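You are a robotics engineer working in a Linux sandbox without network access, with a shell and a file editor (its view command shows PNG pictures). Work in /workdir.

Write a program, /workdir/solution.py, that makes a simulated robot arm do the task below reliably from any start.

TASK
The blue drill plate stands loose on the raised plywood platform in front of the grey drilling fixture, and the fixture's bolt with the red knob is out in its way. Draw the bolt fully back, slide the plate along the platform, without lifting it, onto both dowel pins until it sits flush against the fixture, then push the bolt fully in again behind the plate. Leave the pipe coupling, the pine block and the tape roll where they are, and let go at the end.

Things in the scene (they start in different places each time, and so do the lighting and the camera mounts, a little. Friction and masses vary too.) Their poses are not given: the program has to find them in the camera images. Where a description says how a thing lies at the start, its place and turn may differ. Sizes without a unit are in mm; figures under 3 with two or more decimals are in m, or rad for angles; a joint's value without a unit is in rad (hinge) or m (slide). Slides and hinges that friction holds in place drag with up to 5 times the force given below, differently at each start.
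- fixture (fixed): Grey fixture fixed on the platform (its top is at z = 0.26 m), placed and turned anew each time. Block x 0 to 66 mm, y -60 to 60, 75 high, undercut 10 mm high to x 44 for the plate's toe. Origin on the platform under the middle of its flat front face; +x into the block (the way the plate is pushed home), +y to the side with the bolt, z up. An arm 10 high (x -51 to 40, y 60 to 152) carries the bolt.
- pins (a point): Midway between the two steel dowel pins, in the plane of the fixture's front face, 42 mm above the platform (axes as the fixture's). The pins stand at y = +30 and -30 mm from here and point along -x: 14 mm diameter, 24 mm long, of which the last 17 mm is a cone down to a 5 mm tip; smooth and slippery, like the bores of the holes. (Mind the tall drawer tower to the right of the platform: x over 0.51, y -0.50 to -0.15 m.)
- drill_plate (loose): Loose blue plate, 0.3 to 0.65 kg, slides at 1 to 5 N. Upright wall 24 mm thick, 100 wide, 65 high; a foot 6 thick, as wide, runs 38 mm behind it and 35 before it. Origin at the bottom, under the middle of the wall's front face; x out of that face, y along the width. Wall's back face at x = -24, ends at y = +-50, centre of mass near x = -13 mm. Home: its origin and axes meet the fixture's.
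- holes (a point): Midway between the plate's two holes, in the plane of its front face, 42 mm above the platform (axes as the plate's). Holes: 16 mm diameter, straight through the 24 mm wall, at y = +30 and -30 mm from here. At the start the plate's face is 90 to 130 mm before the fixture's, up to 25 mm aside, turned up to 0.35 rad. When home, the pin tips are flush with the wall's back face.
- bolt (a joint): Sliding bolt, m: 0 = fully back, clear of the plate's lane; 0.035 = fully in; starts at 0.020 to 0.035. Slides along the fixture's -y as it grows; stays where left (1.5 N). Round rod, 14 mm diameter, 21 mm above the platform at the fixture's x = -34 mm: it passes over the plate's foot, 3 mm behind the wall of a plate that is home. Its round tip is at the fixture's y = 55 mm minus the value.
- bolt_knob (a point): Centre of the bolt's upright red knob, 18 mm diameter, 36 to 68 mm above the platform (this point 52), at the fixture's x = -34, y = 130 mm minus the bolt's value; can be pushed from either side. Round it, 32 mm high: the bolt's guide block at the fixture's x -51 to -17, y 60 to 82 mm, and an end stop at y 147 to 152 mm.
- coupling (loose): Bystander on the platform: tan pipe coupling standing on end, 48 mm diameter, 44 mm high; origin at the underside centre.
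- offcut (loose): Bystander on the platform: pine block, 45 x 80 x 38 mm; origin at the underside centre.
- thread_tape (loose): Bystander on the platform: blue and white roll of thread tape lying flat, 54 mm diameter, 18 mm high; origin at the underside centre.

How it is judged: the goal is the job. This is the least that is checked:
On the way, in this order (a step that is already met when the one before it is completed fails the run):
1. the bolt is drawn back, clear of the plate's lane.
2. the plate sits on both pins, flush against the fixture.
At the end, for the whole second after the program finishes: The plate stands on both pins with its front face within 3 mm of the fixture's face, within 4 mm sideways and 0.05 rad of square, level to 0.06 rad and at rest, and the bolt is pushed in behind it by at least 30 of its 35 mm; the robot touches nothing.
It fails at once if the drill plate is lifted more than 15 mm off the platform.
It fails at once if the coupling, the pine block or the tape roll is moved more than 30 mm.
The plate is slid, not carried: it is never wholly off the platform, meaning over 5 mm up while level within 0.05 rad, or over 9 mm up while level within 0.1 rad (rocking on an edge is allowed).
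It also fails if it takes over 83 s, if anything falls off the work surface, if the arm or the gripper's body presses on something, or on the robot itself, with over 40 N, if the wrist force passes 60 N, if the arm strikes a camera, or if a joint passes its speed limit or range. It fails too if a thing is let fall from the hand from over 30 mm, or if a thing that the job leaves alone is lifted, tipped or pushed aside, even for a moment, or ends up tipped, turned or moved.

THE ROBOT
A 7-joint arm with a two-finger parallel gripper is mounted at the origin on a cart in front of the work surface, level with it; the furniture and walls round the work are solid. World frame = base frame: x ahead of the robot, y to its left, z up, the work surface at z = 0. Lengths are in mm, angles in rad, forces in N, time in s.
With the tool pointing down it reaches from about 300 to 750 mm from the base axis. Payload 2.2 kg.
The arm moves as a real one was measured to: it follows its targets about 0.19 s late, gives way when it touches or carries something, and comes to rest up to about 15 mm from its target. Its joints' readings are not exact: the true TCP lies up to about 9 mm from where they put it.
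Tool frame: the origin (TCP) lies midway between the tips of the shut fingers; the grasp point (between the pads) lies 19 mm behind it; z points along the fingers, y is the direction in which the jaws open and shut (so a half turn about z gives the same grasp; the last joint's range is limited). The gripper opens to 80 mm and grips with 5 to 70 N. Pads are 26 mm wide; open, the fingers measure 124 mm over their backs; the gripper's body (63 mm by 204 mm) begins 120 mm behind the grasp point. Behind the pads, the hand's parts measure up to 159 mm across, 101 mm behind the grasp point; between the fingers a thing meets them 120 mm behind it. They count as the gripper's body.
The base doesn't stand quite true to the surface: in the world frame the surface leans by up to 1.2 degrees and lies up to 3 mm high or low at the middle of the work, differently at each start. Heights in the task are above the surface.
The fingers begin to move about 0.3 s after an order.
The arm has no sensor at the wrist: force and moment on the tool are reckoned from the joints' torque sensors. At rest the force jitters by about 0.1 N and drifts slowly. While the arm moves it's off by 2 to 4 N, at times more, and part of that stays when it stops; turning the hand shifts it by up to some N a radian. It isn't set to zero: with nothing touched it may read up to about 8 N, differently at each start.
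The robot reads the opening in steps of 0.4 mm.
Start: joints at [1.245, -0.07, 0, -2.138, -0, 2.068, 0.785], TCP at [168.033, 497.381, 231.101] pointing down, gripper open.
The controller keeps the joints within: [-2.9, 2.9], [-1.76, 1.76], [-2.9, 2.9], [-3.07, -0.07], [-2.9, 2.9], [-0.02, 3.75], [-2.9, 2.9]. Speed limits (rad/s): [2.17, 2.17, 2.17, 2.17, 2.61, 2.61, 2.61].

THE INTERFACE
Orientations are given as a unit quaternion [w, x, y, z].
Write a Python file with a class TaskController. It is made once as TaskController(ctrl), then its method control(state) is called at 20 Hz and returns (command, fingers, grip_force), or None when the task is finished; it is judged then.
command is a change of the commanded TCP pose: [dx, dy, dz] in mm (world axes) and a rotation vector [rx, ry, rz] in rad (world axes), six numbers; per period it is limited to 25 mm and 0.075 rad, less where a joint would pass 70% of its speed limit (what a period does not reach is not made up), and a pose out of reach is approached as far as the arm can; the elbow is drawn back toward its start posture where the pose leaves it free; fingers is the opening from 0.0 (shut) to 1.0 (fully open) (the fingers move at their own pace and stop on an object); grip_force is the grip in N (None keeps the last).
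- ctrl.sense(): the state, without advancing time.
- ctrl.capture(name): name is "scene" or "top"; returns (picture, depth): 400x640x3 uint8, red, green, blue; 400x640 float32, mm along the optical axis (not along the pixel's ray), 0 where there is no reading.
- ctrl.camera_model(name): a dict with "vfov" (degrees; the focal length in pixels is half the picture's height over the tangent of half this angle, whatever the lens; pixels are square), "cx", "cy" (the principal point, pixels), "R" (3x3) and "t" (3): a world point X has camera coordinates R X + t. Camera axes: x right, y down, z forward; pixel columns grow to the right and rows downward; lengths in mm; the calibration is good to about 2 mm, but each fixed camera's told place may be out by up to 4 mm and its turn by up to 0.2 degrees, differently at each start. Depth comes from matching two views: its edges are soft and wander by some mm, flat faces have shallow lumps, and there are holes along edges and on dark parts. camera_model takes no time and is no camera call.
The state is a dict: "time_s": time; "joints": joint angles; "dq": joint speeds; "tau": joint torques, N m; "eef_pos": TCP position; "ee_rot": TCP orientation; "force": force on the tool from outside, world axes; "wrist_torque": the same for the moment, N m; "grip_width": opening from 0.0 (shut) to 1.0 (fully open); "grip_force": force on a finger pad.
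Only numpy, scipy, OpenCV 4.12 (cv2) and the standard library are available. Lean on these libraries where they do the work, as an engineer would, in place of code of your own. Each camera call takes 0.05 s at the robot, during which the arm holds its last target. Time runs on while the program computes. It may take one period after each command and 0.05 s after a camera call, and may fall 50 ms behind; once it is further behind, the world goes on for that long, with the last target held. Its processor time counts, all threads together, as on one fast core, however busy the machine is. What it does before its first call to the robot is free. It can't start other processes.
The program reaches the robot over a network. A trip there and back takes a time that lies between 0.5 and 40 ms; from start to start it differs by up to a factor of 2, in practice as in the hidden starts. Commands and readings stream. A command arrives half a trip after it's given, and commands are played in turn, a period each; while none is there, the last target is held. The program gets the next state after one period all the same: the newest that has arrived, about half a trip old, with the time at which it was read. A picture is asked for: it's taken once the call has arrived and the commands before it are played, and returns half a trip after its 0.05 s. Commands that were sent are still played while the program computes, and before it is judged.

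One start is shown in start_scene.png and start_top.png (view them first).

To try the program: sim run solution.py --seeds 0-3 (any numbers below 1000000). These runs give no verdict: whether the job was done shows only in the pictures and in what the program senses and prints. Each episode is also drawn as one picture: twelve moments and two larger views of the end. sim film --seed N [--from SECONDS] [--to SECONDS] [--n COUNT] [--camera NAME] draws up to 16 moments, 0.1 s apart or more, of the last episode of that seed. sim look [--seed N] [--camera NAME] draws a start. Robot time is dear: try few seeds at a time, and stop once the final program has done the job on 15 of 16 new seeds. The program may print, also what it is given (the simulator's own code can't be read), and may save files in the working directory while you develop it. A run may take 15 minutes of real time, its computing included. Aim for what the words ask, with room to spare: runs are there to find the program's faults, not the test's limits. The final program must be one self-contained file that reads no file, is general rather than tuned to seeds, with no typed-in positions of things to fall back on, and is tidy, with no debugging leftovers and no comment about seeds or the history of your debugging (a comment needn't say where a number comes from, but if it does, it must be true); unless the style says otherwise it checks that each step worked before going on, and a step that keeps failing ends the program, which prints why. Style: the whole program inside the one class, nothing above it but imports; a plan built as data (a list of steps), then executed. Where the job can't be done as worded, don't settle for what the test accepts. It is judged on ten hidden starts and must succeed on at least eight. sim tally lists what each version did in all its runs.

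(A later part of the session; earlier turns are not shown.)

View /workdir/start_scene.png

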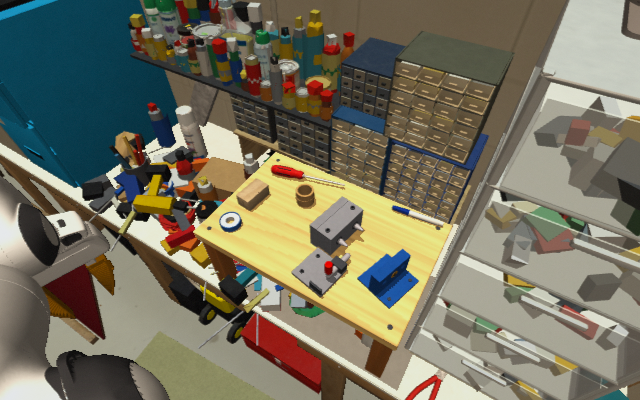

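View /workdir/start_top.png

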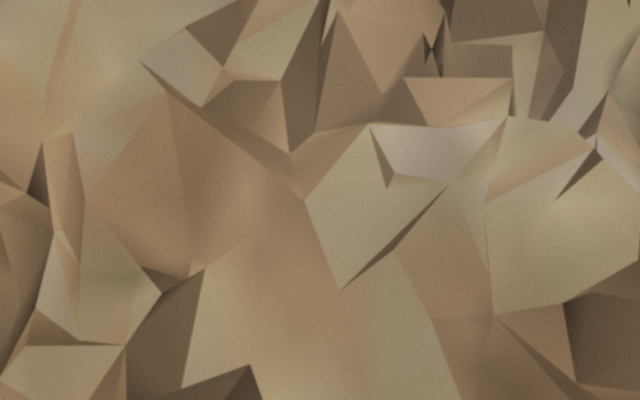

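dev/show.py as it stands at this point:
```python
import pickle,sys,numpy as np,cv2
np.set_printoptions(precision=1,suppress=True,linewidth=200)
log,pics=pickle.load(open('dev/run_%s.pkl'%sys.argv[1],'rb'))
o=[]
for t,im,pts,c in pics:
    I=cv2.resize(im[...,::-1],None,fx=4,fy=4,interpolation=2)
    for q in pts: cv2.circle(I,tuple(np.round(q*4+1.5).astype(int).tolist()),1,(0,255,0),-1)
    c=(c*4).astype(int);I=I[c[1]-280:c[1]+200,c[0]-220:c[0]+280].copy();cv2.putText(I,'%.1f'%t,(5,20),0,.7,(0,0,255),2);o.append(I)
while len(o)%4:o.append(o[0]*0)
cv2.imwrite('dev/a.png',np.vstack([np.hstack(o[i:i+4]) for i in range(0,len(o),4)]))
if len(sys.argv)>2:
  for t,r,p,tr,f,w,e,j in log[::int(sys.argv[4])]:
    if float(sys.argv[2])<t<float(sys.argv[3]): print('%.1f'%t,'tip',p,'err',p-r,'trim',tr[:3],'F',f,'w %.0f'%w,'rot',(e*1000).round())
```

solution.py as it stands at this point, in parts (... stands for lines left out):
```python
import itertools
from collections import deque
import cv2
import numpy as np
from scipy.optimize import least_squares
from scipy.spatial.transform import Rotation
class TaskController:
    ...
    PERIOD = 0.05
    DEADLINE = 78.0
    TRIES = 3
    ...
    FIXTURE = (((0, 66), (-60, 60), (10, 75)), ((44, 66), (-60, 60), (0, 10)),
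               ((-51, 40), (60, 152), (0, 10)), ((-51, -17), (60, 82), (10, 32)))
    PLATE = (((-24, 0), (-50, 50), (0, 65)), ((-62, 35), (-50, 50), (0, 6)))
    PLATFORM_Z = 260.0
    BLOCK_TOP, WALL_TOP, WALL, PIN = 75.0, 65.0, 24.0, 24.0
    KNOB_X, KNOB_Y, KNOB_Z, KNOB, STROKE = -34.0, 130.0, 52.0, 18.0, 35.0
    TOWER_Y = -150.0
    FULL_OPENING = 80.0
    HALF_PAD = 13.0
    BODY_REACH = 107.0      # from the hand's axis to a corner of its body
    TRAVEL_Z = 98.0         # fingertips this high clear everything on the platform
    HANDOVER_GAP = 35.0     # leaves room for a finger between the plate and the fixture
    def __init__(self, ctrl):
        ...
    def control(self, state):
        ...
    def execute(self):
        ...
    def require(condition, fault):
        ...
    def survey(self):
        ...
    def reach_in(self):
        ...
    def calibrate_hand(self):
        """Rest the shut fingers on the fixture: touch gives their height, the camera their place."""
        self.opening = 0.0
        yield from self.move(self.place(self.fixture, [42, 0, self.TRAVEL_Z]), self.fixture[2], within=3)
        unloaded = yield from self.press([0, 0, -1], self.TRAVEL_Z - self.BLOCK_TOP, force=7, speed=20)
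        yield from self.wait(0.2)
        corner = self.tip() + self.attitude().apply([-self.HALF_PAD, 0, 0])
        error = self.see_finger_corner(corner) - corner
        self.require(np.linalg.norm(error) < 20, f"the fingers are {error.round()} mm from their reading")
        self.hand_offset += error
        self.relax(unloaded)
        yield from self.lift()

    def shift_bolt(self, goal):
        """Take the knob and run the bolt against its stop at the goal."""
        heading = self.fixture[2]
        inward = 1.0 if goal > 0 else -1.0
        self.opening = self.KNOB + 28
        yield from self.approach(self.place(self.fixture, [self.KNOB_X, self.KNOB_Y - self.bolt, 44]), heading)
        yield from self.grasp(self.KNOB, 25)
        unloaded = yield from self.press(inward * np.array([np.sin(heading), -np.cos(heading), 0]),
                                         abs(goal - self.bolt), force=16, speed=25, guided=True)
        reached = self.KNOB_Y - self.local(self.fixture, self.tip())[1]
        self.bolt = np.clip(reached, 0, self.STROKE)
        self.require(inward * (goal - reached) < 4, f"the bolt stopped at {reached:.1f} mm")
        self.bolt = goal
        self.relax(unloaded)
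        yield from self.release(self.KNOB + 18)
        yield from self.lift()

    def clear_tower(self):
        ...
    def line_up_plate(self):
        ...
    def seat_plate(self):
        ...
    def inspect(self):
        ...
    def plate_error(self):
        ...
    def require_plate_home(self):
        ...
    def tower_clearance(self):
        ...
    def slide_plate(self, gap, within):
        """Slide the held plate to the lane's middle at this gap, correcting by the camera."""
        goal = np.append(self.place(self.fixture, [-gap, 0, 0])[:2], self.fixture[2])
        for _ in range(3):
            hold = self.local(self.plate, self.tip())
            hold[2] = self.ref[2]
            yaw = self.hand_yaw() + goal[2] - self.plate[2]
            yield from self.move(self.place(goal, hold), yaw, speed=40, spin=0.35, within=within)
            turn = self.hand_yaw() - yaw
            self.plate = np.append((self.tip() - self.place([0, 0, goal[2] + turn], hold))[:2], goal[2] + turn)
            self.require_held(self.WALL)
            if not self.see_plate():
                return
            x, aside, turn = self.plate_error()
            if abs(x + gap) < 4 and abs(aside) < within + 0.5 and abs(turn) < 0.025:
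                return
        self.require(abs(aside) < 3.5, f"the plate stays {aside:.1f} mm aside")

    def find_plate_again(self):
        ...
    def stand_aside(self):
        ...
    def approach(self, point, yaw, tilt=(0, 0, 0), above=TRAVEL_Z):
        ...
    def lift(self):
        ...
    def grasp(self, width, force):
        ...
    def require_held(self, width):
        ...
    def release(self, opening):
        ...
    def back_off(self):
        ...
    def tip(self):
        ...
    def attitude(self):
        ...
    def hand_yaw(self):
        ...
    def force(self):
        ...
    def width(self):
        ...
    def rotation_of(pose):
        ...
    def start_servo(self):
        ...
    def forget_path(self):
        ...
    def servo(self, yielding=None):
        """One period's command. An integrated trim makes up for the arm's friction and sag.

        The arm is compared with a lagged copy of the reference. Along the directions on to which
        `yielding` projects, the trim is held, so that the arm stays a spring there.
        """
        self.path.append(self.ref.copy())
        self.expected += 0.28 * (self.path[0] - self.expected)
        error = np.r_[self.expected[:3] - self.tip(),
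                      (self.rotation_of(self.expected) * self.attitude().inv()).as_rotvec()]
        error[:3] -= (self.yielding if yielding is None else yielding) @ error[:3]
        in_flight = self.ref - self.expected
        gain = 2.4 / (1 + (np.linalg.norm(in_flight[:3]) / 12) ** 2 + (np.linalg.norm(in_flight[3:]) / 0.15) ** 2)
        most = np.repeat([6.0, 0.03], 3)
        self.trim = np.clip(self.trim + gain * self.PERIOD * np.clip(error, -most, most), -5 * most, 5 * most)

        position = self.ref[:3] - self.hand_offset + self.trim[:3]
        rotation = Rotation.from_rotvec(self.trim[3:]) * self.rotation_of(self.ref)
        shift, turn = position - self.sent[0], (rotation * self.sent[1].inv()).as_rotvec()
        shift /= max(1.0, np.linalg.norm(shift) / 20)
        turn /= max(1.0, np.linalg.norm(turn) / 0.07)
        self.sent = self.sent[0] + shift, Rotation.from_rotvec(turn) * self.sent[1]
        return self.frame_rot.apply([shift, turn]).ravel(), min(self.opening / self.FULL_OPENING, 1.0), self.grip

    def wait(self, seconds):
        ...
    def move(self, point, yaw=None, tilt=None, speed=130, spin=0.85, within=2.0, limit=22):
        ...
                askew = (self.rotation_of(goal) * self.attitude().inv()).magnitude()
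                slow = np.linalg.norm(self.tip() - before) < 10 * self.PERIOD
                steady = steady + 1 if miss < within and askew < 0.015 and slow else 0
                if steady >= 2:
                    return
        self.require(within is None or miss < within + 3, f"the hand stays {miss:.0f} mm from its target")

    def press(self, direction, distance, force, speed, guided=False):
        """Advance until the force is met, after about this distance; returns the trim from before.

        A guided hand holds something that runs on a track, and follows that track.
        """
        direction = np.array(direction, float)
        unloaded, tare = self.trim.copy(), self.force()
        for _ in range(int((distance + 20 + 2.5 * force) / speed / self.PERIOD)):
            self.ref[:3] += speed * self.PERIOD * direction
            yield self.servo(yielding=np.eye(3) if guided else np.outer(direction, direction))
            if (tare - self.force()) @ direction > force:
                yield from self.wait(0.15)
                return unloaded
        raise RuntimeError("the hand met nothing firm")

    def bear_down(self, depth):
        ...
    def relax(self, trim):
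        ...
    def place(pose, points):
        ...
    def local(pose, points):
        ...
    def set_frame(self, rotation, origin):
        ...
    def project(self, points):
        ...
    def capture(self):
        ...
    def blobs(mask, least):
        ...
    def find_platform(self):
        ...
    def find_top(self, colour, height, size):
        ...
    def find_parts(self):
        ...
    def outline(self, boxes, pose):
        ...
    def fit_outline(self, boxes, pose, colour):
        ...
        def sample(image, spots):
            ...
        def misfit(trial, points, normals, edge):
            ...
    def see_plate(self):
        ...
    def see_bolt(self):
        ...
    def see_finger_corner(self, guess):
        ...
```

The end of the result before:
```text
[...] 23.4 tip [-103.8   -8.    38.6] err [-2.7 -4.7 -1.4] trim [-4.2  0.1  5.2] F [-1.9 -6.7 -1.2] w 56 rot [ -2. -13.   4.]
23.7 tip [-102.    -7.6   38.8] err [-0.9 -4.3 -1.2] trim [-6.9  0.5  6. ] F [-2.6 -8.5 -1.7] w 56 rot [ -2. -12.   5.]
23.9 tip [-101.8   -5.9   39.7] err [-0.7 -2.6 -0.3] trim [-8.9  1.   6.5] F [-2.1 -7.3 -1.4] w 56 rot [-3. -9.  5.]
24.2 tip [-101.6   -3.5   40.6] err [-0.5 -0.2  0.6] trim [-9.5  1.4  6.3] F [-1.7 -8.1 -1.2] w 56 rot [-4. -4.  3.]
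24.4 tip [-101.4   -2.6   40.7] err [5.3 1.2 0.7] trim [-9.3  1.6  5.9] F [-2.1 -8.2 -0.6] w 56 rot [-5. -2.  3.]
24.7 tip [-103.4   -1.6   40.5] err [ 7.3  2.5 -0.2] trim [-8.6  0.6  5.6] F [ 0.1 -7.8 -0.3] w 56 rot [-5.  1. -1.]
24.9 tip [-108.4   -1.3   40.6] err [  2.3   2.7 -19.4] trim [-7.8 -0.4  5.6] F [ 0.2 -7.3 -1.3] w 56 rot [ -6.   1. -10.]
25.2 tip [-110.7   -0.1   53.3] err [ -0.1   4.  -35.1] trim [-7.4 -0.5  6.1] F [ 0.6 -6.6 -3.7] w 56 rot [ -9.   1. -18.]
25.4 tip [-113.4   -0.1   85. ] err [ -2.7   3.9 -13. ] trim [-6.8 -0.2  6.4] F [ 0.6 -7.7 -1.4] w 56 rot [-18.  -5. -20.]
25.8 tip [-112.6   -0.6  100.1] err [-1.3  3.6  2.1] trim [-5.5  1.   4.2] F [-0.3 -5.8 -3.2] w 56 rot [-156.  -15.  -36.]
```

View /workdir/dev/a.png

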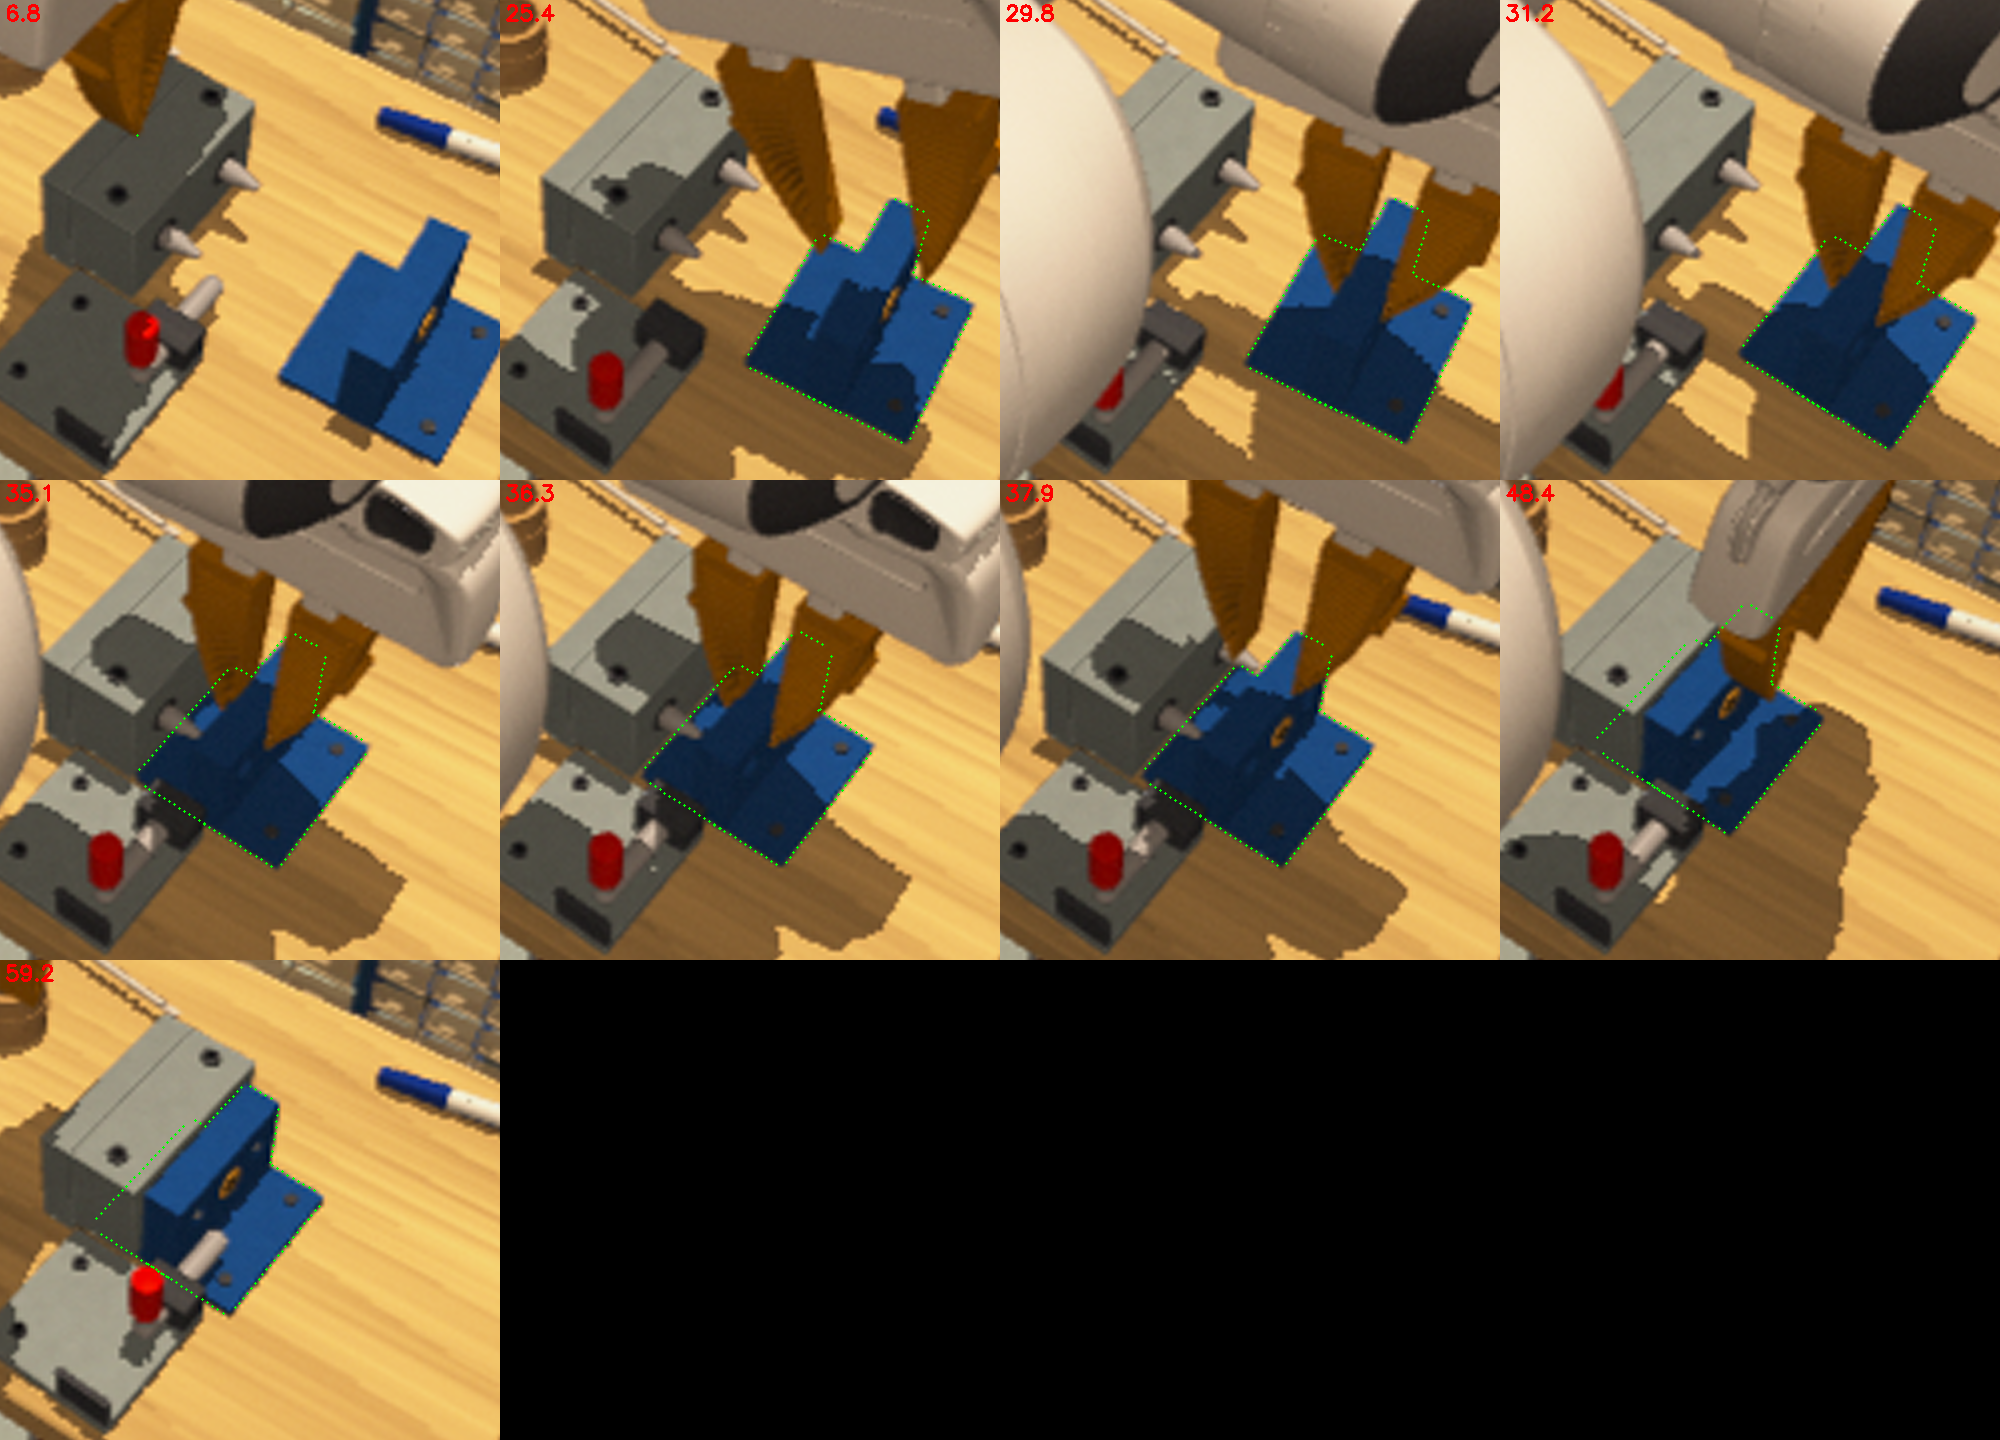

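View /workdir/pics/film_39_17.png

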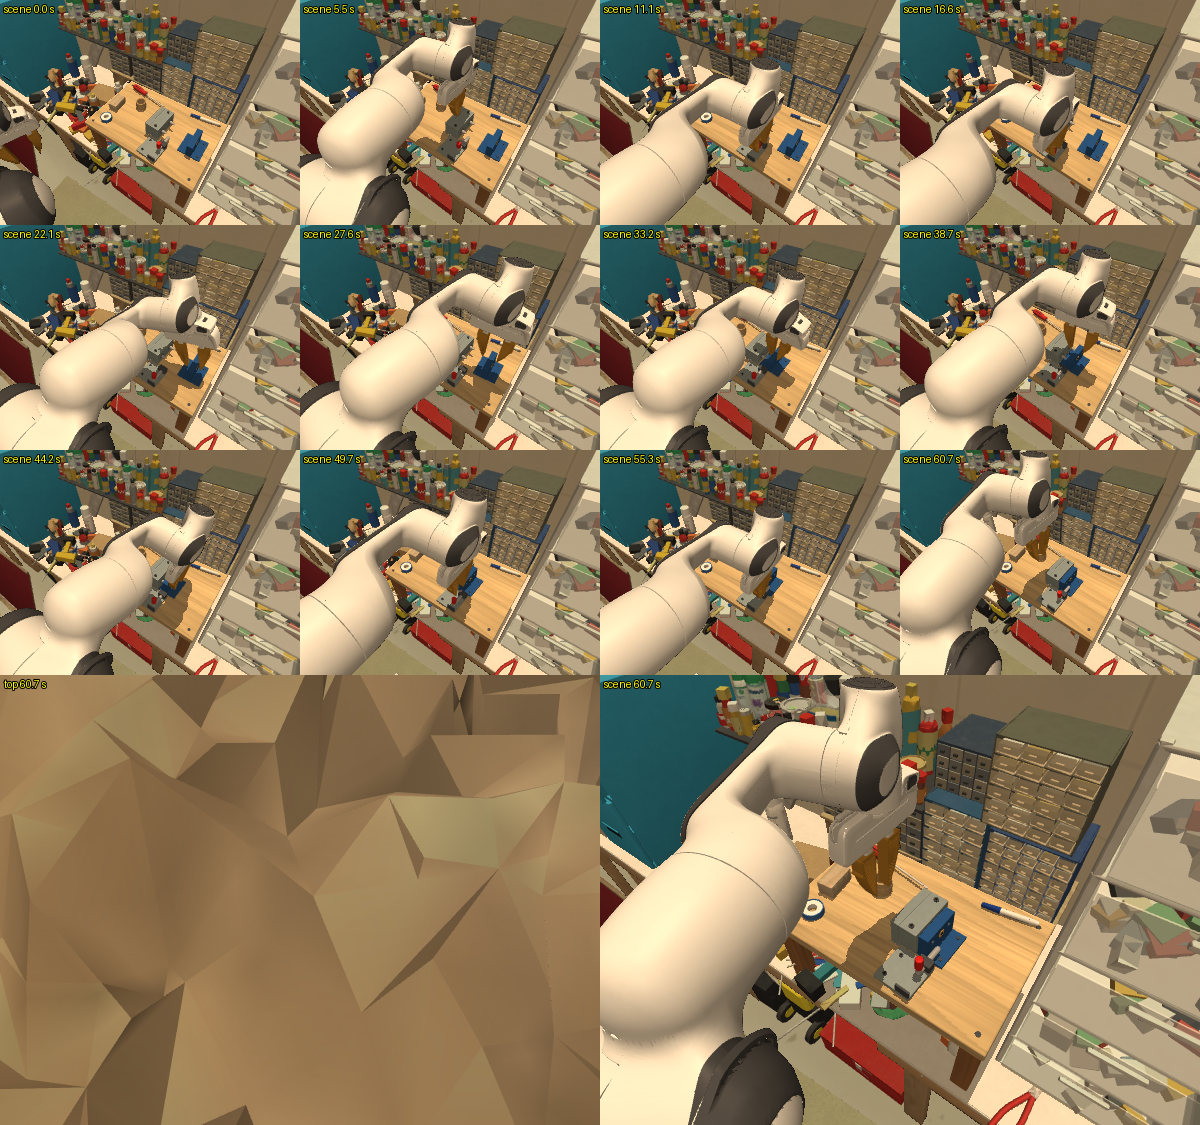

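```bash
cd /workdir; python3 - <<'E'
s=open('solution.py').read()
def R(a,b):
    global s
    assert s.count(a)==1,(a,s.count(a)); s=s.replace(a,b)
a=s.index("        in_flight = self.ref - self.expected");b=s.index("        shift, turn = position")
s=s[:a]+'''        # The lag is known only roughly, so an error along the way counts for less at speed.
        for part, scale in ((slice(0, 3), 8.0), (slice(3, 6), 0.1)):
            ahead = (self.ref - self.expected)[part]
            error[part] -= ahead * (ahead @ error[part]) / (ahead @ ahead + scale ** 2)
        most = np.repeat([6.0, 0.03], 3)
        error = np.clip(error, -most, most)
        gain = 3.0 / (1 + (np.linalg.norm((self.ref - self.expected)[:3]) / 30) ** 2)
        self.trim = np.clip(self.trim + gain * self.PERIOD * error, -5 * most, 5 * most)
        correction = self.trim + 0.7 * error

        position = self.ref[:3] - self.hand_offset + correction[:3]
        rotation = Rotation.from_rotvec(correction[3:]) * self.rotation_of(self.ref)
'''+s[b:]
R("One period's command. An integrated trim makes up for the arm's friction and sag.","One period's command. A PI loop (its integral is the trim) makes up for friction and sag.")
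R("`yielding` projects, the trim is held,","`yielding` projects, the loop is open,")
R('''        self.relax(unloaded)
        yield from self.release(self.KNOB + 18)''','''        self.relax(unloaded / 2)
        # With the bolt in, the inner finger has little room before the plate's wall.
        yield from self.release(self.KNOB + (18 if goal > 0 else 28))''')
R("speed=40, spin=0.35","speed=30, spin=0.3")
open('solution.py','w').write(s)
s=open('dev/mk.py').read()
s=s.replace("    def press(","""    def slide_plate(s,gap,within):
        n=len(s.log);y=s.plate_error()[1]-s.local(s.fixture,s.tip())[1]
        yield from super().slide_plate(gap,within)
        L=s.log[n:]
        if L: print('  slide: max cross err',round(max(abs(l[2][1]-l[1][1]) for l in L),1),'z range',np.array([f([l[2][2] for l in L]) for f in (min,max)]))
    def press(""")
open('dev/mk.py','w').write(s)
E
python3 dev/mk.py; sim run dev/dbg.py --seeds 2,10,18; python3 dev/show.py 203823 7 46 8
```

```text
seed 2: ran (49.44 s)
  peaks (forces smoothed over 0.04 s; joint_speed as a share of its limit): {'wrist_N': 21.32, 'joint_speed': 0.48}
  printed:
      F [608.29  80.73   1.39] P [-105.53   11.47   -0.31] tower 8
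      bolt 24.01155705186933
      0.3 s  done: find the parts
      3.9 s  done: reach over the platform
      7.0 pressed [41.32 -0.11 80.06]
      hand [-4.4  11.2  -5.02]
      7.8 s  done: calibrate the hand
      14.3 pressed [-36.97 132.46  44.45]
     15.9 s  done: draw the bolt
     15.9 s  done: clear the tower
      20.8 plate True [-105.53   11.47   -0.31] -> [-104.27   11.26   -0.3 ]
      22.5 plate True [-105.53   -2.52   -0.  ] -> [-106.41   -2.62   -0.  ]
      slide: max cross err 13.2 z range [41.04 41.21]
      25.4 plate True [-35.87  -0.12   0.  ] -> [-35.91   0.7    0.  ]
      slide: max cross err 2.5 z range [40.85 41.17]
      26.9 plate True [-35.91   0.7    0.  ] -> [-35.7    0.83   0.  ]
     26.9 s  done: line up the plate
      36.1 pressed [-34.16  -0.43  21.92]
      37.6 plate True [0. 0. 0.] -> [ 0.48 -0.63 -0.  ]
     37.6 s  done: seat the plate
      44.6 pressed [-34.56  95.94  44.45]
     46.1 s  done: push the bolt in
      bolt 34.8759031590817
      48.0 plate True [ 0.48 -0.63 -0.  ] -> [ 0.5   0.17 -0.  ]
     48.0 s  done: withdraw and inspect
    id 203823
seed 10: ran (57.1 s)
  peaks (forces smoothed over 0.04 s; joint_speed as a share of its limit): {'wrist_N': 18.81, 'joint_speed': 0.47}
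  printed:
      F [647.6   70.56   1.41] P [-109.19  -19.39    0.24] tower -9
      bolt 27.837618520716134
      0.3 s  done: find the parts
      4.1 s  done: reach over the platform
      7.7 pressed [42.5   0.37 77.15]
      hand [ 0.    9.6  -2.08]
      8.4 s  done: calibrate the hand
      15.5 pressed [-34.02 129.58  45.1 ]
     17.1 s  done: draw the bolt
      24.7 plate True [-90.41 -14.74   0.24] -> [-91.14 -14.37   0.26]
     24.7 s  done: clear the tower
      29.4 plate True [-91.14 -14.37   0.26] -> [-88.45 -13.28   0.27]
      30.9 plate True [-91.88   0.06   0.  ] -> [-91.79  -0.03   0.01]
      slide: max cross err 11.3 z range [40.18 40.37]
      33.6 plate True [-35.65  -1.    -0.  ] -> [-35.75  -0.08   0.  ]
      slide: max cross err 4.2 z range [40.09 40.21]
      35.1 plate True [-35.75  -0.08   0.  ] -> [-35.61  -0.25   0.01]
     35.1 s  done: line up the plate
      43.9 pressed [-34.2   -0.49  21.76]
      45.4 plate True [0. 0. 0.] -> [ 0.88 -1.81  0.  ]
     45.4 s  done: seat the plate
      52.3 pressed [-34.11  93.05  44.96]
     53.8 s  done: push the bolt in
      bolt 36.2846421832533
      55.6 plate True [ 0.88 -1.81  0.  ] -> [ 0.94 -2.2  -0.  ]
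     55.6 s  done: withdraw and inspect
    id 196980
seed 18: ran (47.73 s, 0.05 s of it while the program computed)
  peaks (forces smoothed over 0.04 s; joint_speed as a share of its limit): {'wrist_N': 20.47, 'joint_speed': 0.49}
  printed:
      F [597.07 173.21   1.38] P [-89.61   3.26   0.06] tower 116
      bolt 25.958543413641987
      0.4 s  done: find the parts
      3.7 s  done: reach over the platform
      6.5 pressed [43.61  0.78 81.12]
      hand [-0.8   6.   -6.03]
      7.2 s  done: calibrate the hand
      14.2 pressed [-35.81 131.61  44.57]
     15.8 s  done: draw the bolt
     15.8 s  done: clear the tower
      20.4 plate True [-89.61   3.26   0.06] -> [-89.94   4.02   0.06]
      21.1 plate True [-89.94   1.73   0.  ] -> [-89.91   1.64   0.01]
      slide: max cross err 2.8 z range [41.37 41.46]
      23.4 plate True [-34.69  -0.57  -0.  ] -> [-34.91  -0.19  -0.01]
      slide: max cross err 2.6 z range [41.25 41.46]
      25.0 plate True [-34.91  -0.19  -0.01] -> [-34.62  -0.18  -0.01]
     25.0 s  done: line up the plate
      34.1 pressed [-32.41  -0.3   22.  ]
      35.6 plate True [0. 0. 0.] -> [ 1.9  -0.19  0.01]
     35.6 s  done: seat the plate
      42.8 pressed [-34.73  94.89  43.63]
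     44.4 s  done: push the bolt in
      bolt 34.66836116373569
      46.2 plate True [ 1.9  -0.19  0.01] -> [2.13 0.49 0.01]
     46.2 s  done: withdraw and inspect
    id 187058
seed 2 drawn, picture: /workdir/pics/film_42_2.png
seed 10 drawn, picture: /workdir/pics/film_42_10.png
seed 18 drawn, picture: /workdir/pics/film_42_18.png
3 run
7.1 tip [41.3 -0.1 80.1] err [-0.7 -0.1 16.1] trim [-1.9 -1.7  3. ] F [-2.4  0.4  4. ] w 0 rot [ 1. -6.  0.]
7.6 tip [52.7  6.  77.5] err [  1.1  -0.2 -19.8] trim [-2.1 -1.3  3.2] F [-1.2 -0.3 -5.2] w 0 rot [ 4. -9.  2.]
8.0 tip [51.8  7.7 99.5] err [ 11.9 -12.1   1.5] trim [-1.4 -2.9  3.5] F [-1.4 -0.8 -4.4] w 0 rot [ 7. -7.  2.]
8.4 tip [32.6 24.  94.6] err [ 31.8 -41.4  -3.4] trim [-2.1 -2.3  3.5] F [ 0.1 -1.5 -5.5] w 28 rot [ -4.  18. -12.]
8.8 tip [ -8.9  76.3 103.7] err [ 22.1 -26.2   5.7] trim [-2.4 -2.   2. ] F [-1.7 -2.1 -2.9] w 46 rot [ 2.  9. -8.]
9.2 tip [-32.  106.9  96.9] err [ 2.   0.9 -1.1] trim [-0.7 -2.7  1.9] F [-1.7  0.2 -5.6] w 46 rot [ 3.  8. -4.]
9.6 tip [-32.4 106.9  98.8] err [1.6 0.9 5.5] trim [ 1.2 -4.2  1.1] F [-1.1  0.6 -4.2] w 46 rot [ 1.  0. -1.]
10.0 tip [-34.4 105.7  86.7] err [-0.4 -0.3 21.7] trim [ 1.6 -4.4  0.7] F [-1.3  0.2 -3.3] w 46 rot [-1. -2. -1.]
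10.4 tip [-34.5 107.1  56.4] err [-0.5  1.1 12.1] trim [ 2.2 -4.4  0.6] F [-1.1  0.3 -3.6] w 46 rot [-3. -0. -0.]
10.8 tip [-35.  106.5  44.8] err [-1.   0.5  0.8] trim [ 3.2 -3.3  1.5] F [-0.5 -1.3 -3.7] w 46 rot [-4.  0.  1.]
11.2 tip [-36.4 105.9  44.9] err [-2.4 -0.1  0.9] trim [ 3.2 -3.3  1.5] F [-0.7 -0.4 -4. ] w 43 rot [-5. -1.  0.]
11.6 tip [-37.4 105.7  44.8] err [-3.4 -4.   0.8] trim [ 3.2 -3.3  1.5] F [-1.5  2.  -3.6] w 15 rot [-6. -1.  2.]
12.0 tip [-37.4 105.9  44.7] err [ -3.4 -13.9   0.7] trim [ 3.2 -3.3  1.5] F [-1.1 -2.2 -3.4] w 15 rot [-6. -2.  1.]
12.4 tip [-37.3 111.4  44.7] err [ -3.3 -18.4   0.7] trim [ 3.2 -3.3  1.5] F [-0.6 -3.1 -4.1] w 15 rot [-2. -3.  1.]
12.8 tip [-37.2 120.7  44.6] err [ -3.2 -19.1   0.6] trim [ 3.2 -3.3  1.5] F [-0.9 -2.4 -5. ] w 15 rot [ 0. -2.  4.]
13.2 tip [-37.2 130.1  44.6] err [ -3.2 -19.6   0.6] trim [ 3.2 -3.3  1.5] F [-0.7 -1.7 -4.9] w 15 rot [ 1. -2.  8.]
13.6 tip [-37.1 132.1  44.5] err [ -3.1 -27.7   0.5] trim [ 3.2 -3.3  1.5] F [-0.5 -8.4 -6.1] w 15 rot [  2. -10.   3.]
14.0 tip [-37.  132.3  44.5] err [ -3.  -37.4   0.5] trim [ 3.2 -3.3  1.5] F [ -0.4 -13.5  -8.3] w 15 rot [  2. -13.   0.]
14.4 tip [-37.  132.5  44.5] err [-0.  0.  0.] trim [ 1.6 -1.7  0.8] F [ -0.1 -16.8  -9.1] w 15 rot [  1. -14.  -1.]
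14.8 tip [-37.1 131.7  44.6] err [-0.1 -0.7  0.1] trim [ 1.6 -1.7  0.8] F [-0.9  0.2 -3.8] w 16 rot [-0. -3. -2.]
15.2 tip [-37.2 131.8  41.5] err [-0.2 -0.7 -5.6] trim [ 1.4 -1.6  1.6] F [-0.3  1.3 -4.1] w 46 rot [-1.  4. -2.]
15.6 tip [-36.5 129.7  52.8] err [  0.4  -2.7 -35.1] trim [ 0.1 -1.3  2.4] F [-0.1 -0.4 -6. ] w 46 rot [-1.  1. -1.]
16.0 tip [-36.7 130.5  93.5] err [ 1.  -0.9 -4.5] trim [-2.  -1.3  2.8] F [-2.   0.1 -2.9] w 46 rot [ 1. -4. 17.]
16.4 tip [-41.9 130.2  96.4] err [ 4.6 11.7 -1.6] trim [-1.9 -0.8  2.9] F [-0.6 -0.5 -5.5] w 53 rot [ -0.  -1. 175.]
16.8 tip [-51.5 112.3  98. ] err [11.6 18.2  0. ] trim [-0.2  0.8  3.3] F [-0.1  1.  -5.5] w 54 rot [ -4.  -5. 281.]
17.2 tip [-71.6  85.3  97.2] err [11.8 20.8 -0.8] trim [0.4 1.4 3.9] F [-1.6  1.6 -5.2] w 54 rot [ -6.  -0. 330.]
17.6 tip [-90.   55.9  97.7] err [11.9 18.6 -0.3] trim [1.  2.1 3.9] F [-2.3  1.4 -3.4] w 54 rot [ -7.   1. 298.]
18.0 tip [-106.4   31.1   97.7] err [ 7.7 11.6 -0.3] trim [1.3 2.4 4.6] F [-1.8  1.6 -5.4] w 54 rot [ -6.   3. 188.]
18.4 tip [-115.3   17.    97.6] err [ 1.6  1.8 -0.4] trim [1.  2.6 4.6] F [-2.4  3.3 -4.8] w 54 rot [-3.  2. 39.]
18.8 tip [-116.3   15.    98.1] err [ 0.7 -0.2  4.7] trim [0.2 2.3 5. ] F [-1.1  2.8 -4.9] w 54 rot [-1.  1.  7.]
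19.2 tip [-117.3   17.4   90.8] err [-0.4  2.2 25.9] trim [0.3 2.2 4.3] F [-2.   2.1 -3.6] w 54 rot [ 1. 15.  1.]
19.6 tip [-117.8   14.8   57.5] err [-0.8 -0.4 16.3] trim [1.3 2.6 3.8] F [-2.3  2.3 -2.9] w 54 rot [ 1.  8. -1.]
20.0 tip [-117.9   15.3   41.1] err [-1.   0.1  1.1] trim [2.1 3.8 4.1] F [-1.5  2.  -5.7] w 54 rot [ 1.  6. -1.]
20.4 tip [-117.    14.1   41.3] err [-0.  -1.1  1.3] trim [2.1 3.8 4.1] F [-2.6  3.3 -5.7] w 54 rot [1. 2. 0.]
20.9 tip [-117.1   13.8   41.1] err [-0.1 -1.1  0. ] trim [1.7 3.9 1.1] F [-2.7  3.5 -4.7] w 22 rot [ 1.  1. -5.]
21.3 tip [-116.8   13.9   41.1] err [ 0.7  4.4 -0. ] trim [0.8 4.  1.1] F [-2.6  4.1 -3.3] w 22 rot [  1.  -1. -96.]
21.7 tip [-115.7   13.9   41.1] err [ 2.5 12.3  0. ] trim [3.6 1.9 1.1] F [-2.1  3.9 -2.2] w 22 rot [  2.  -1. -97.]
22.1 tip [-118.2    3.1   41.2] err [0.3 4.5 0.1] trim [ 9.5 -0.4  1.1] F [-1.9  4.4 -2.9] w 22 rot [  0.  -7. -32.]
22.5 tip [-118.5   -3.9   41.2] err [-0.  -2.5  0.1] trim [7.4 0.1 1.1] F [-4.   3.8 -2.8] w 22 rot [-0. -9. -5.]
23.0 tip [-118.3   -3.7   41.1] err [-3.9 -2.3  0.1] trim [4.7 0.7 1.1] F [-4.4  2.6 -2.9] w 22 rot [ 0. -7. -0.]
23.4 tip [-114.6   -3.1   41.1] err [-11.6  -1.7   0. ] trim [2.6 2.9 1.1] F [-4.6  2.6 -2.7] w 22 rot [ 1. -4.  7.]
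23.8 tip [-101.5   -2.1   41.1] err [-14.4  -0.7  -0. ] trim [1.8 4.5 1.1] F [-6.6  3.  -2.2] w 22 rot [ 3. -2.  8.]
24.2 tip [-82.7  -1.5  41. ] err [-12.6  -0.2  -0.1] trim [1.6 5.2 1.1] F [-5.1  1.3 -3.3] w 22 rot [ 3. -1.  4.]
24.6 tip [-66.2  -1.4  40.9] err [-10.1  -0.1  -0.2] trim [1.5 5.4 1.1] F [-6.3  1.2 -2.1] w 22 rot [ 2. -0.  1.]
25.0 tip [-53.6  -1.4  40.9] err [-5.4 -0.1 -0.2] trim [1.5 5.7 1.1] F [-6.   1.  -3.2] w 22 rot [1. 0. 1.]
25.4 tip [-48.   -1.4  40.9] err [0. 0. 0.] trim [0.7 2.9 0.5] F [-5.4  1.5 -4.8] w 22 rot [1. 0. 0.]
25.8 tip [-47.6  -1.4  40.9] err [ 0.4 -0.   0. ] trim [0.7 2.9 0.5] F [-5.2  2.5 -3.8] w 22 rot [0. 0. 0.]
26.2 tip [-46.1  -1.   39.6] err [ 1.9  0.4 -6.7] trim [0.7 2.2 0.9] F [-4.1  1.7 -4.6] w 36 rot [0. 2. 3.]
26.6 tip [-45.6  -2.6  52. ] err [  2.4  -1.2 -36.5] trim [0.2 0.5 1.4] F [-3.6  1.9 -5.5] w 36 rot [ 1. -1.  3.]
27.1 tip [-46.8  -2.9  95.2] err [ 1.6 -1.5 -2.8] trim [-1.3 -0.7  1.4] F [-2.4  2.4 -5.8] w 36 rot [ -0.  -4. -19.]
27.5 tip [-47.9  -1.8  95.3] err [ 5.7 -0.6 -2.7] trim [-2.3 -2.1  2.6] F [-2.2  1.2 -5.4] w 46 rot [ -12.    3. -192.]
27.9 tip [-59.3  -4.   96.1] err [ 3.5 -3.2 -1.9] trim [-4.2 -1.4  5.4] F [-1.3  1.8 -5.4] w 48 rot [ -26.   10. -296.]
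28.3 tip [-67.5  -3.  100.2] err [ 5.4 -2.6  2.2] trim [-7.4  0.6  4.5] F [-0.3  0.1 -3.4] w 48 rot [ -15.   19. -314.]
28.7 tip [-76.6   2.   97.7] err [ 3.8  2.1 -0.3] trim [-6.4  1.4  4.3] F [-0.6 -0.3 -5. ] w 48 rot [  -9.   29. -224.]
29.1 tip [-81.6   2.2  98.9] err [1.1 2.2 0.9] trim [-3.4  1.8  3.1] F [-1.3  0.1 -4.9] w 48 rot [ -2.  14. -59.]
29.5 tip [-82.1   0.7  97.6] err [0.6 0.7 1.8] trim [-2.2  1.1  3.6] F [-1.4  1.  -4.2] w 48 rot [-1.  4. -8.]
29.9 tip [-82.5  -0.2  91.5] err [ 0.2 -0.2 19. ] trim [-1.8  0.7  3.1] F [-1.9 -0.1 -3.6] w 48 rot [ 0. -0. -1.]
30.3 tip [-83.5  -0.2  61.6] err [-0.8 -0.2 21.9] trim [-2.  1.  3.] F [-1.   0.6 -2.2] w 48 rot [ 1.  1. -1.]
30.7 tip [-84.7   1.5  32. ] err [-2.   1.5  9.8] trim [-1.1  2.3  3.2] F [-0.5 -1.5 -4.2] w 48 rot [ 1.  1. -2.]
31.1 tip [-83.4   2.   24.3] err [-0.7  2.   2.3] trim [1.6 3.7 3. ] F [-1.8 -0.2 -4.5] w 48 rot [ 1. -1.  0.]
31.5 tip [-83.    1.5  23.5] err [-0.3  1.5  1.5] trim [3.8 3.7 0.8] F [-0.3 -0.7 -5.6] w 48 rot [ 0. -1.  1.]
31.9 tip [-82.    1.   21.3] err [-7.   1.  -0.7] trim [5.1 3.5 1. ] F [-1.3  0.5 -3.9] w 48 rot [ 1. -0.  2.]
32.3 tip [-74.2   1.7  21.3] err [-8.   1.7 -0.7] trim [6.6 3.2 1.8] F [-2.3 -0.8 -5.3] w 48 rot [ 1. -1. 11.]
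32.7 tip [-69.2   0.7  21.4] err [-11.8   0.7  -0.6] trim [8.1 3.  2.4] F [-3.3  0.9 -4.5] w 48 rot [ 1. -1.  1.]
33.1 tip [-59.5  -0.5  21.5] err [-10.9  -0.5  -0.5] trim [8.  3.  3.1] F [-3.9  0.9 -6.3] w 48 rot [ 2. -2.  1.]
33.5 tip [-49.7  -0.4  21.5] err [-9.9 -0.4 -0.5] trim [7.4 3.1 3.7] F [-2.9  1.2 -6.3] w 48 rot [ 3. -2. -0.]
33.9 tip [-39.8  -0.5  21.7] err [-8.8 -0.5 -0.3] trim [6.9 3.2 4.2] F [-4.4 -0.3 -6.6] w 48 rot [ 4. -2. -1.]
34.3 tip [-35.7  -0.4  21.7] err [-13.5  -0.4  -0.3] trim [6.5 3.3 4.6] F [-6.9  0.3 -5.7] w 48 rot [ 1. -1. -5.]
34.7 tip [-35.2  -0.5  21.8] err [-21.8  -0.5  -0.2] trim [5.9 3.4 4.8] F [-9.8  1.4 -5.9] w 48 rot [-7. -2. -5.]
35.1 tip [-35.   -0.5  21.9] err [-30.4  -0.5  -0.1] trim [5.4 3.4 5. ] F [-13.3   2.1  -5.8] w 48 rot [-8.  1. -4.]
35.5 tip [-34.6  -0.4  21.9] err [-38.8  -0.4  -0.1] trim [4.9 3.5 5.2] F [-16.3   1.8  -5.4] w 48 rot [-9.  1. -4.]
35.9 tip [-34.3  -0.4  21.9] err [-47.3  -0.4  -0.1] trim [4.4 3.6 5.3] F [-19.1   1.1  -5.3] w 48 rot [-10.   2.  -3.]
36.3 tip [-35.6  -0.7  21.8] err [ 3.8 -0.2 -0.1] trim [3.9 3.9 0.7] F [-7.6  2.4 -4.6] w 48 rot [-11.   2.  -5.]
36.7 tip [-40.   -2.2  21. ] err [ 8.2 -1.8 -1.5] trim [2.8 3.1 1.3] F [-0.1 -0.6 -3.9] w 48 rot [ 8. -2.  3.]
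37.1 tip [-45.1  -3.5  25. ] err [  3.1  -3.  -35. ] trim [0.1 0.2 1.7] F [ 0.  -0.  -6.2] w 48 rot [ 7. -8. -2.]
37.5 tip [-45.    0.5  72.4] err [  3.2   0.9 -25.1] trim [-0.8 -1.4  1.9] F [-1.3  1.5 -4.2] w 48 rot [ 10. -12.   6.]
38.0 tip [-46.9   1.9  97.1] err [ -1.3 -21.4  -0.9] trim [-1.5 -3.2 -0.3] F [-0.2  0.  -4.6] w 48 rot [ 24. -11.   8.]
38.4 tip [-42.3  28.9  94.4] err [ -3.4 -56.1  -3.6] trim [-1.7 -3.3  1.4] F [-2.3 -1.6 -4.2] w 46 rot [33.  5.  4.]
38.8 tip [-38.1  99.3 100.7] err [ -3.9 -28.7   2.7] trim [-2.1 -4.2  0.2] F [-0.6 -1.3 -4.3] w 46 rot [21. 14.  2.]
39.2 tip [-34.  131.4  97.6] err [ 0.   1.4 -0.4] trim [-0.  -4.   0.8] F [-1.3  0.  -5.1] w 46 rot [3. 5. 2.]
39.6 tip [-34.8 130.9  98.2] err [-0.8  0.9 10.3] trim [ 2.2 -3.8  0.3] F [-2.4 -0.2 -5.1] w 46 rot [0. 0. 0.]
40.0 tip [-34.4 130.1  79.5] err [-0.4  0.1 22. ] trim [ 2.6 -3.2 -0.1] F [-1.2  0.4 -4.2] w 46 rot [-0. -1. -0.]
40.4 tip [-34.2 130.4  49.6] err [-0.2  0.4  5.6] trim [ 2.9 -3.3  0.2] F [-1.3 -0.8 -5.2] w 46 rot [-1.  2. -0.]
40.8 tip [-34.1 130.5  44.4] err [-0.1  0.5  0.4] trim [ 3.3 -3.1  1.2] F [-0.2  1.  -4.6] w 46 rot [0. 0. 0.]
41.2 tip [-34.1 130.4  44.5] err [-0.1  0.4  0.5] trim [ 3.3 -3.1  1.2] F [-0.6  0.6 -4.7] w 29 rot [-0. -0. -0.]
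41.6 tip [-34.1 130.5  44.4] err [-0.1  8.   0.4] trim [ 3.3 -3.1  1.2] F [-0.7  2.  -4.7] w 15 rot [0. 0. 0.]
42.0 tip [-34.1 128.7  44.3] err [-0.1 16.2  0.3] trim [ 3.3 -3.1  1.2] F [-0.3  3.3 -3.4] w 15 rot [ 1.  0. -1.]
42.4 tip [-34.2 118.9  44.4] err [-0.2 16.4  0.4] trim [ 3.3 -3.1  1.2] F [-0.5  1.6 -2.4] w 15 rot [-0. -0. -3.]
42.8 tip [-34.3 108.4  44.4] err [-0.3 15.9  0.4] trim [ 3.3 -3.1  1.2] F [-1.3  3.7 -3.5] w 15 rot [-1. -2. -7.]
43.2 tip [-34.3  97.3  44.4] err [-0.3 14.8  0.4] trim [ 3.3 -3.1  1.2] F [-2.   2.9 -4.8] w 15 rot [-0. -3. -5.]
43.6 tip [-34.4  96.5  44.4] err [-0.4 24.   0.4] trim [ 3.3 -3.1  1.2] F [-1.5  9.7 -0.5] w 15 rot [-1.  6. -1.]
44.0 tip [-34.5  96.3  44.5] err [-0.5 33.8  0.5] trim [ 3.3 -3.1  1.2] F [-2.  14.2  0.6] w 15 rot [-1. 13.  0.]
44.4 tip [-34.6  96.   44.5] err [-0.6 43.5  0.5] trim [ 3.3 -3.1  1.2] F [-2.  18.6  1.5] w 15 rot [-1. 15.  1.]
44.8 tip [-34.5  96.5  44.4] err [ 0.1  0.6 -0.1] trim [ 1.7 -1.5  0.6] F [-1.8 11.1  0.6] w 15 rot [-1. 17.  2.]
45.2 tip [-34.3  96.3  44.4] err [ 0.3  0.4 -0. ] trim [ 1.7 -1.5  0.6] F [-0.7  0.  -4.7] w 23 rot [ 0. -7.  2.]
45.6 tip [-34.7  96.2  44.3] err [ -0.1   0.3 -20.9] trim [ 1.9 -1.6  0.7] F [-0.9  0.  -4.7] w 36 rot [ 0. -7.  1.]
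```

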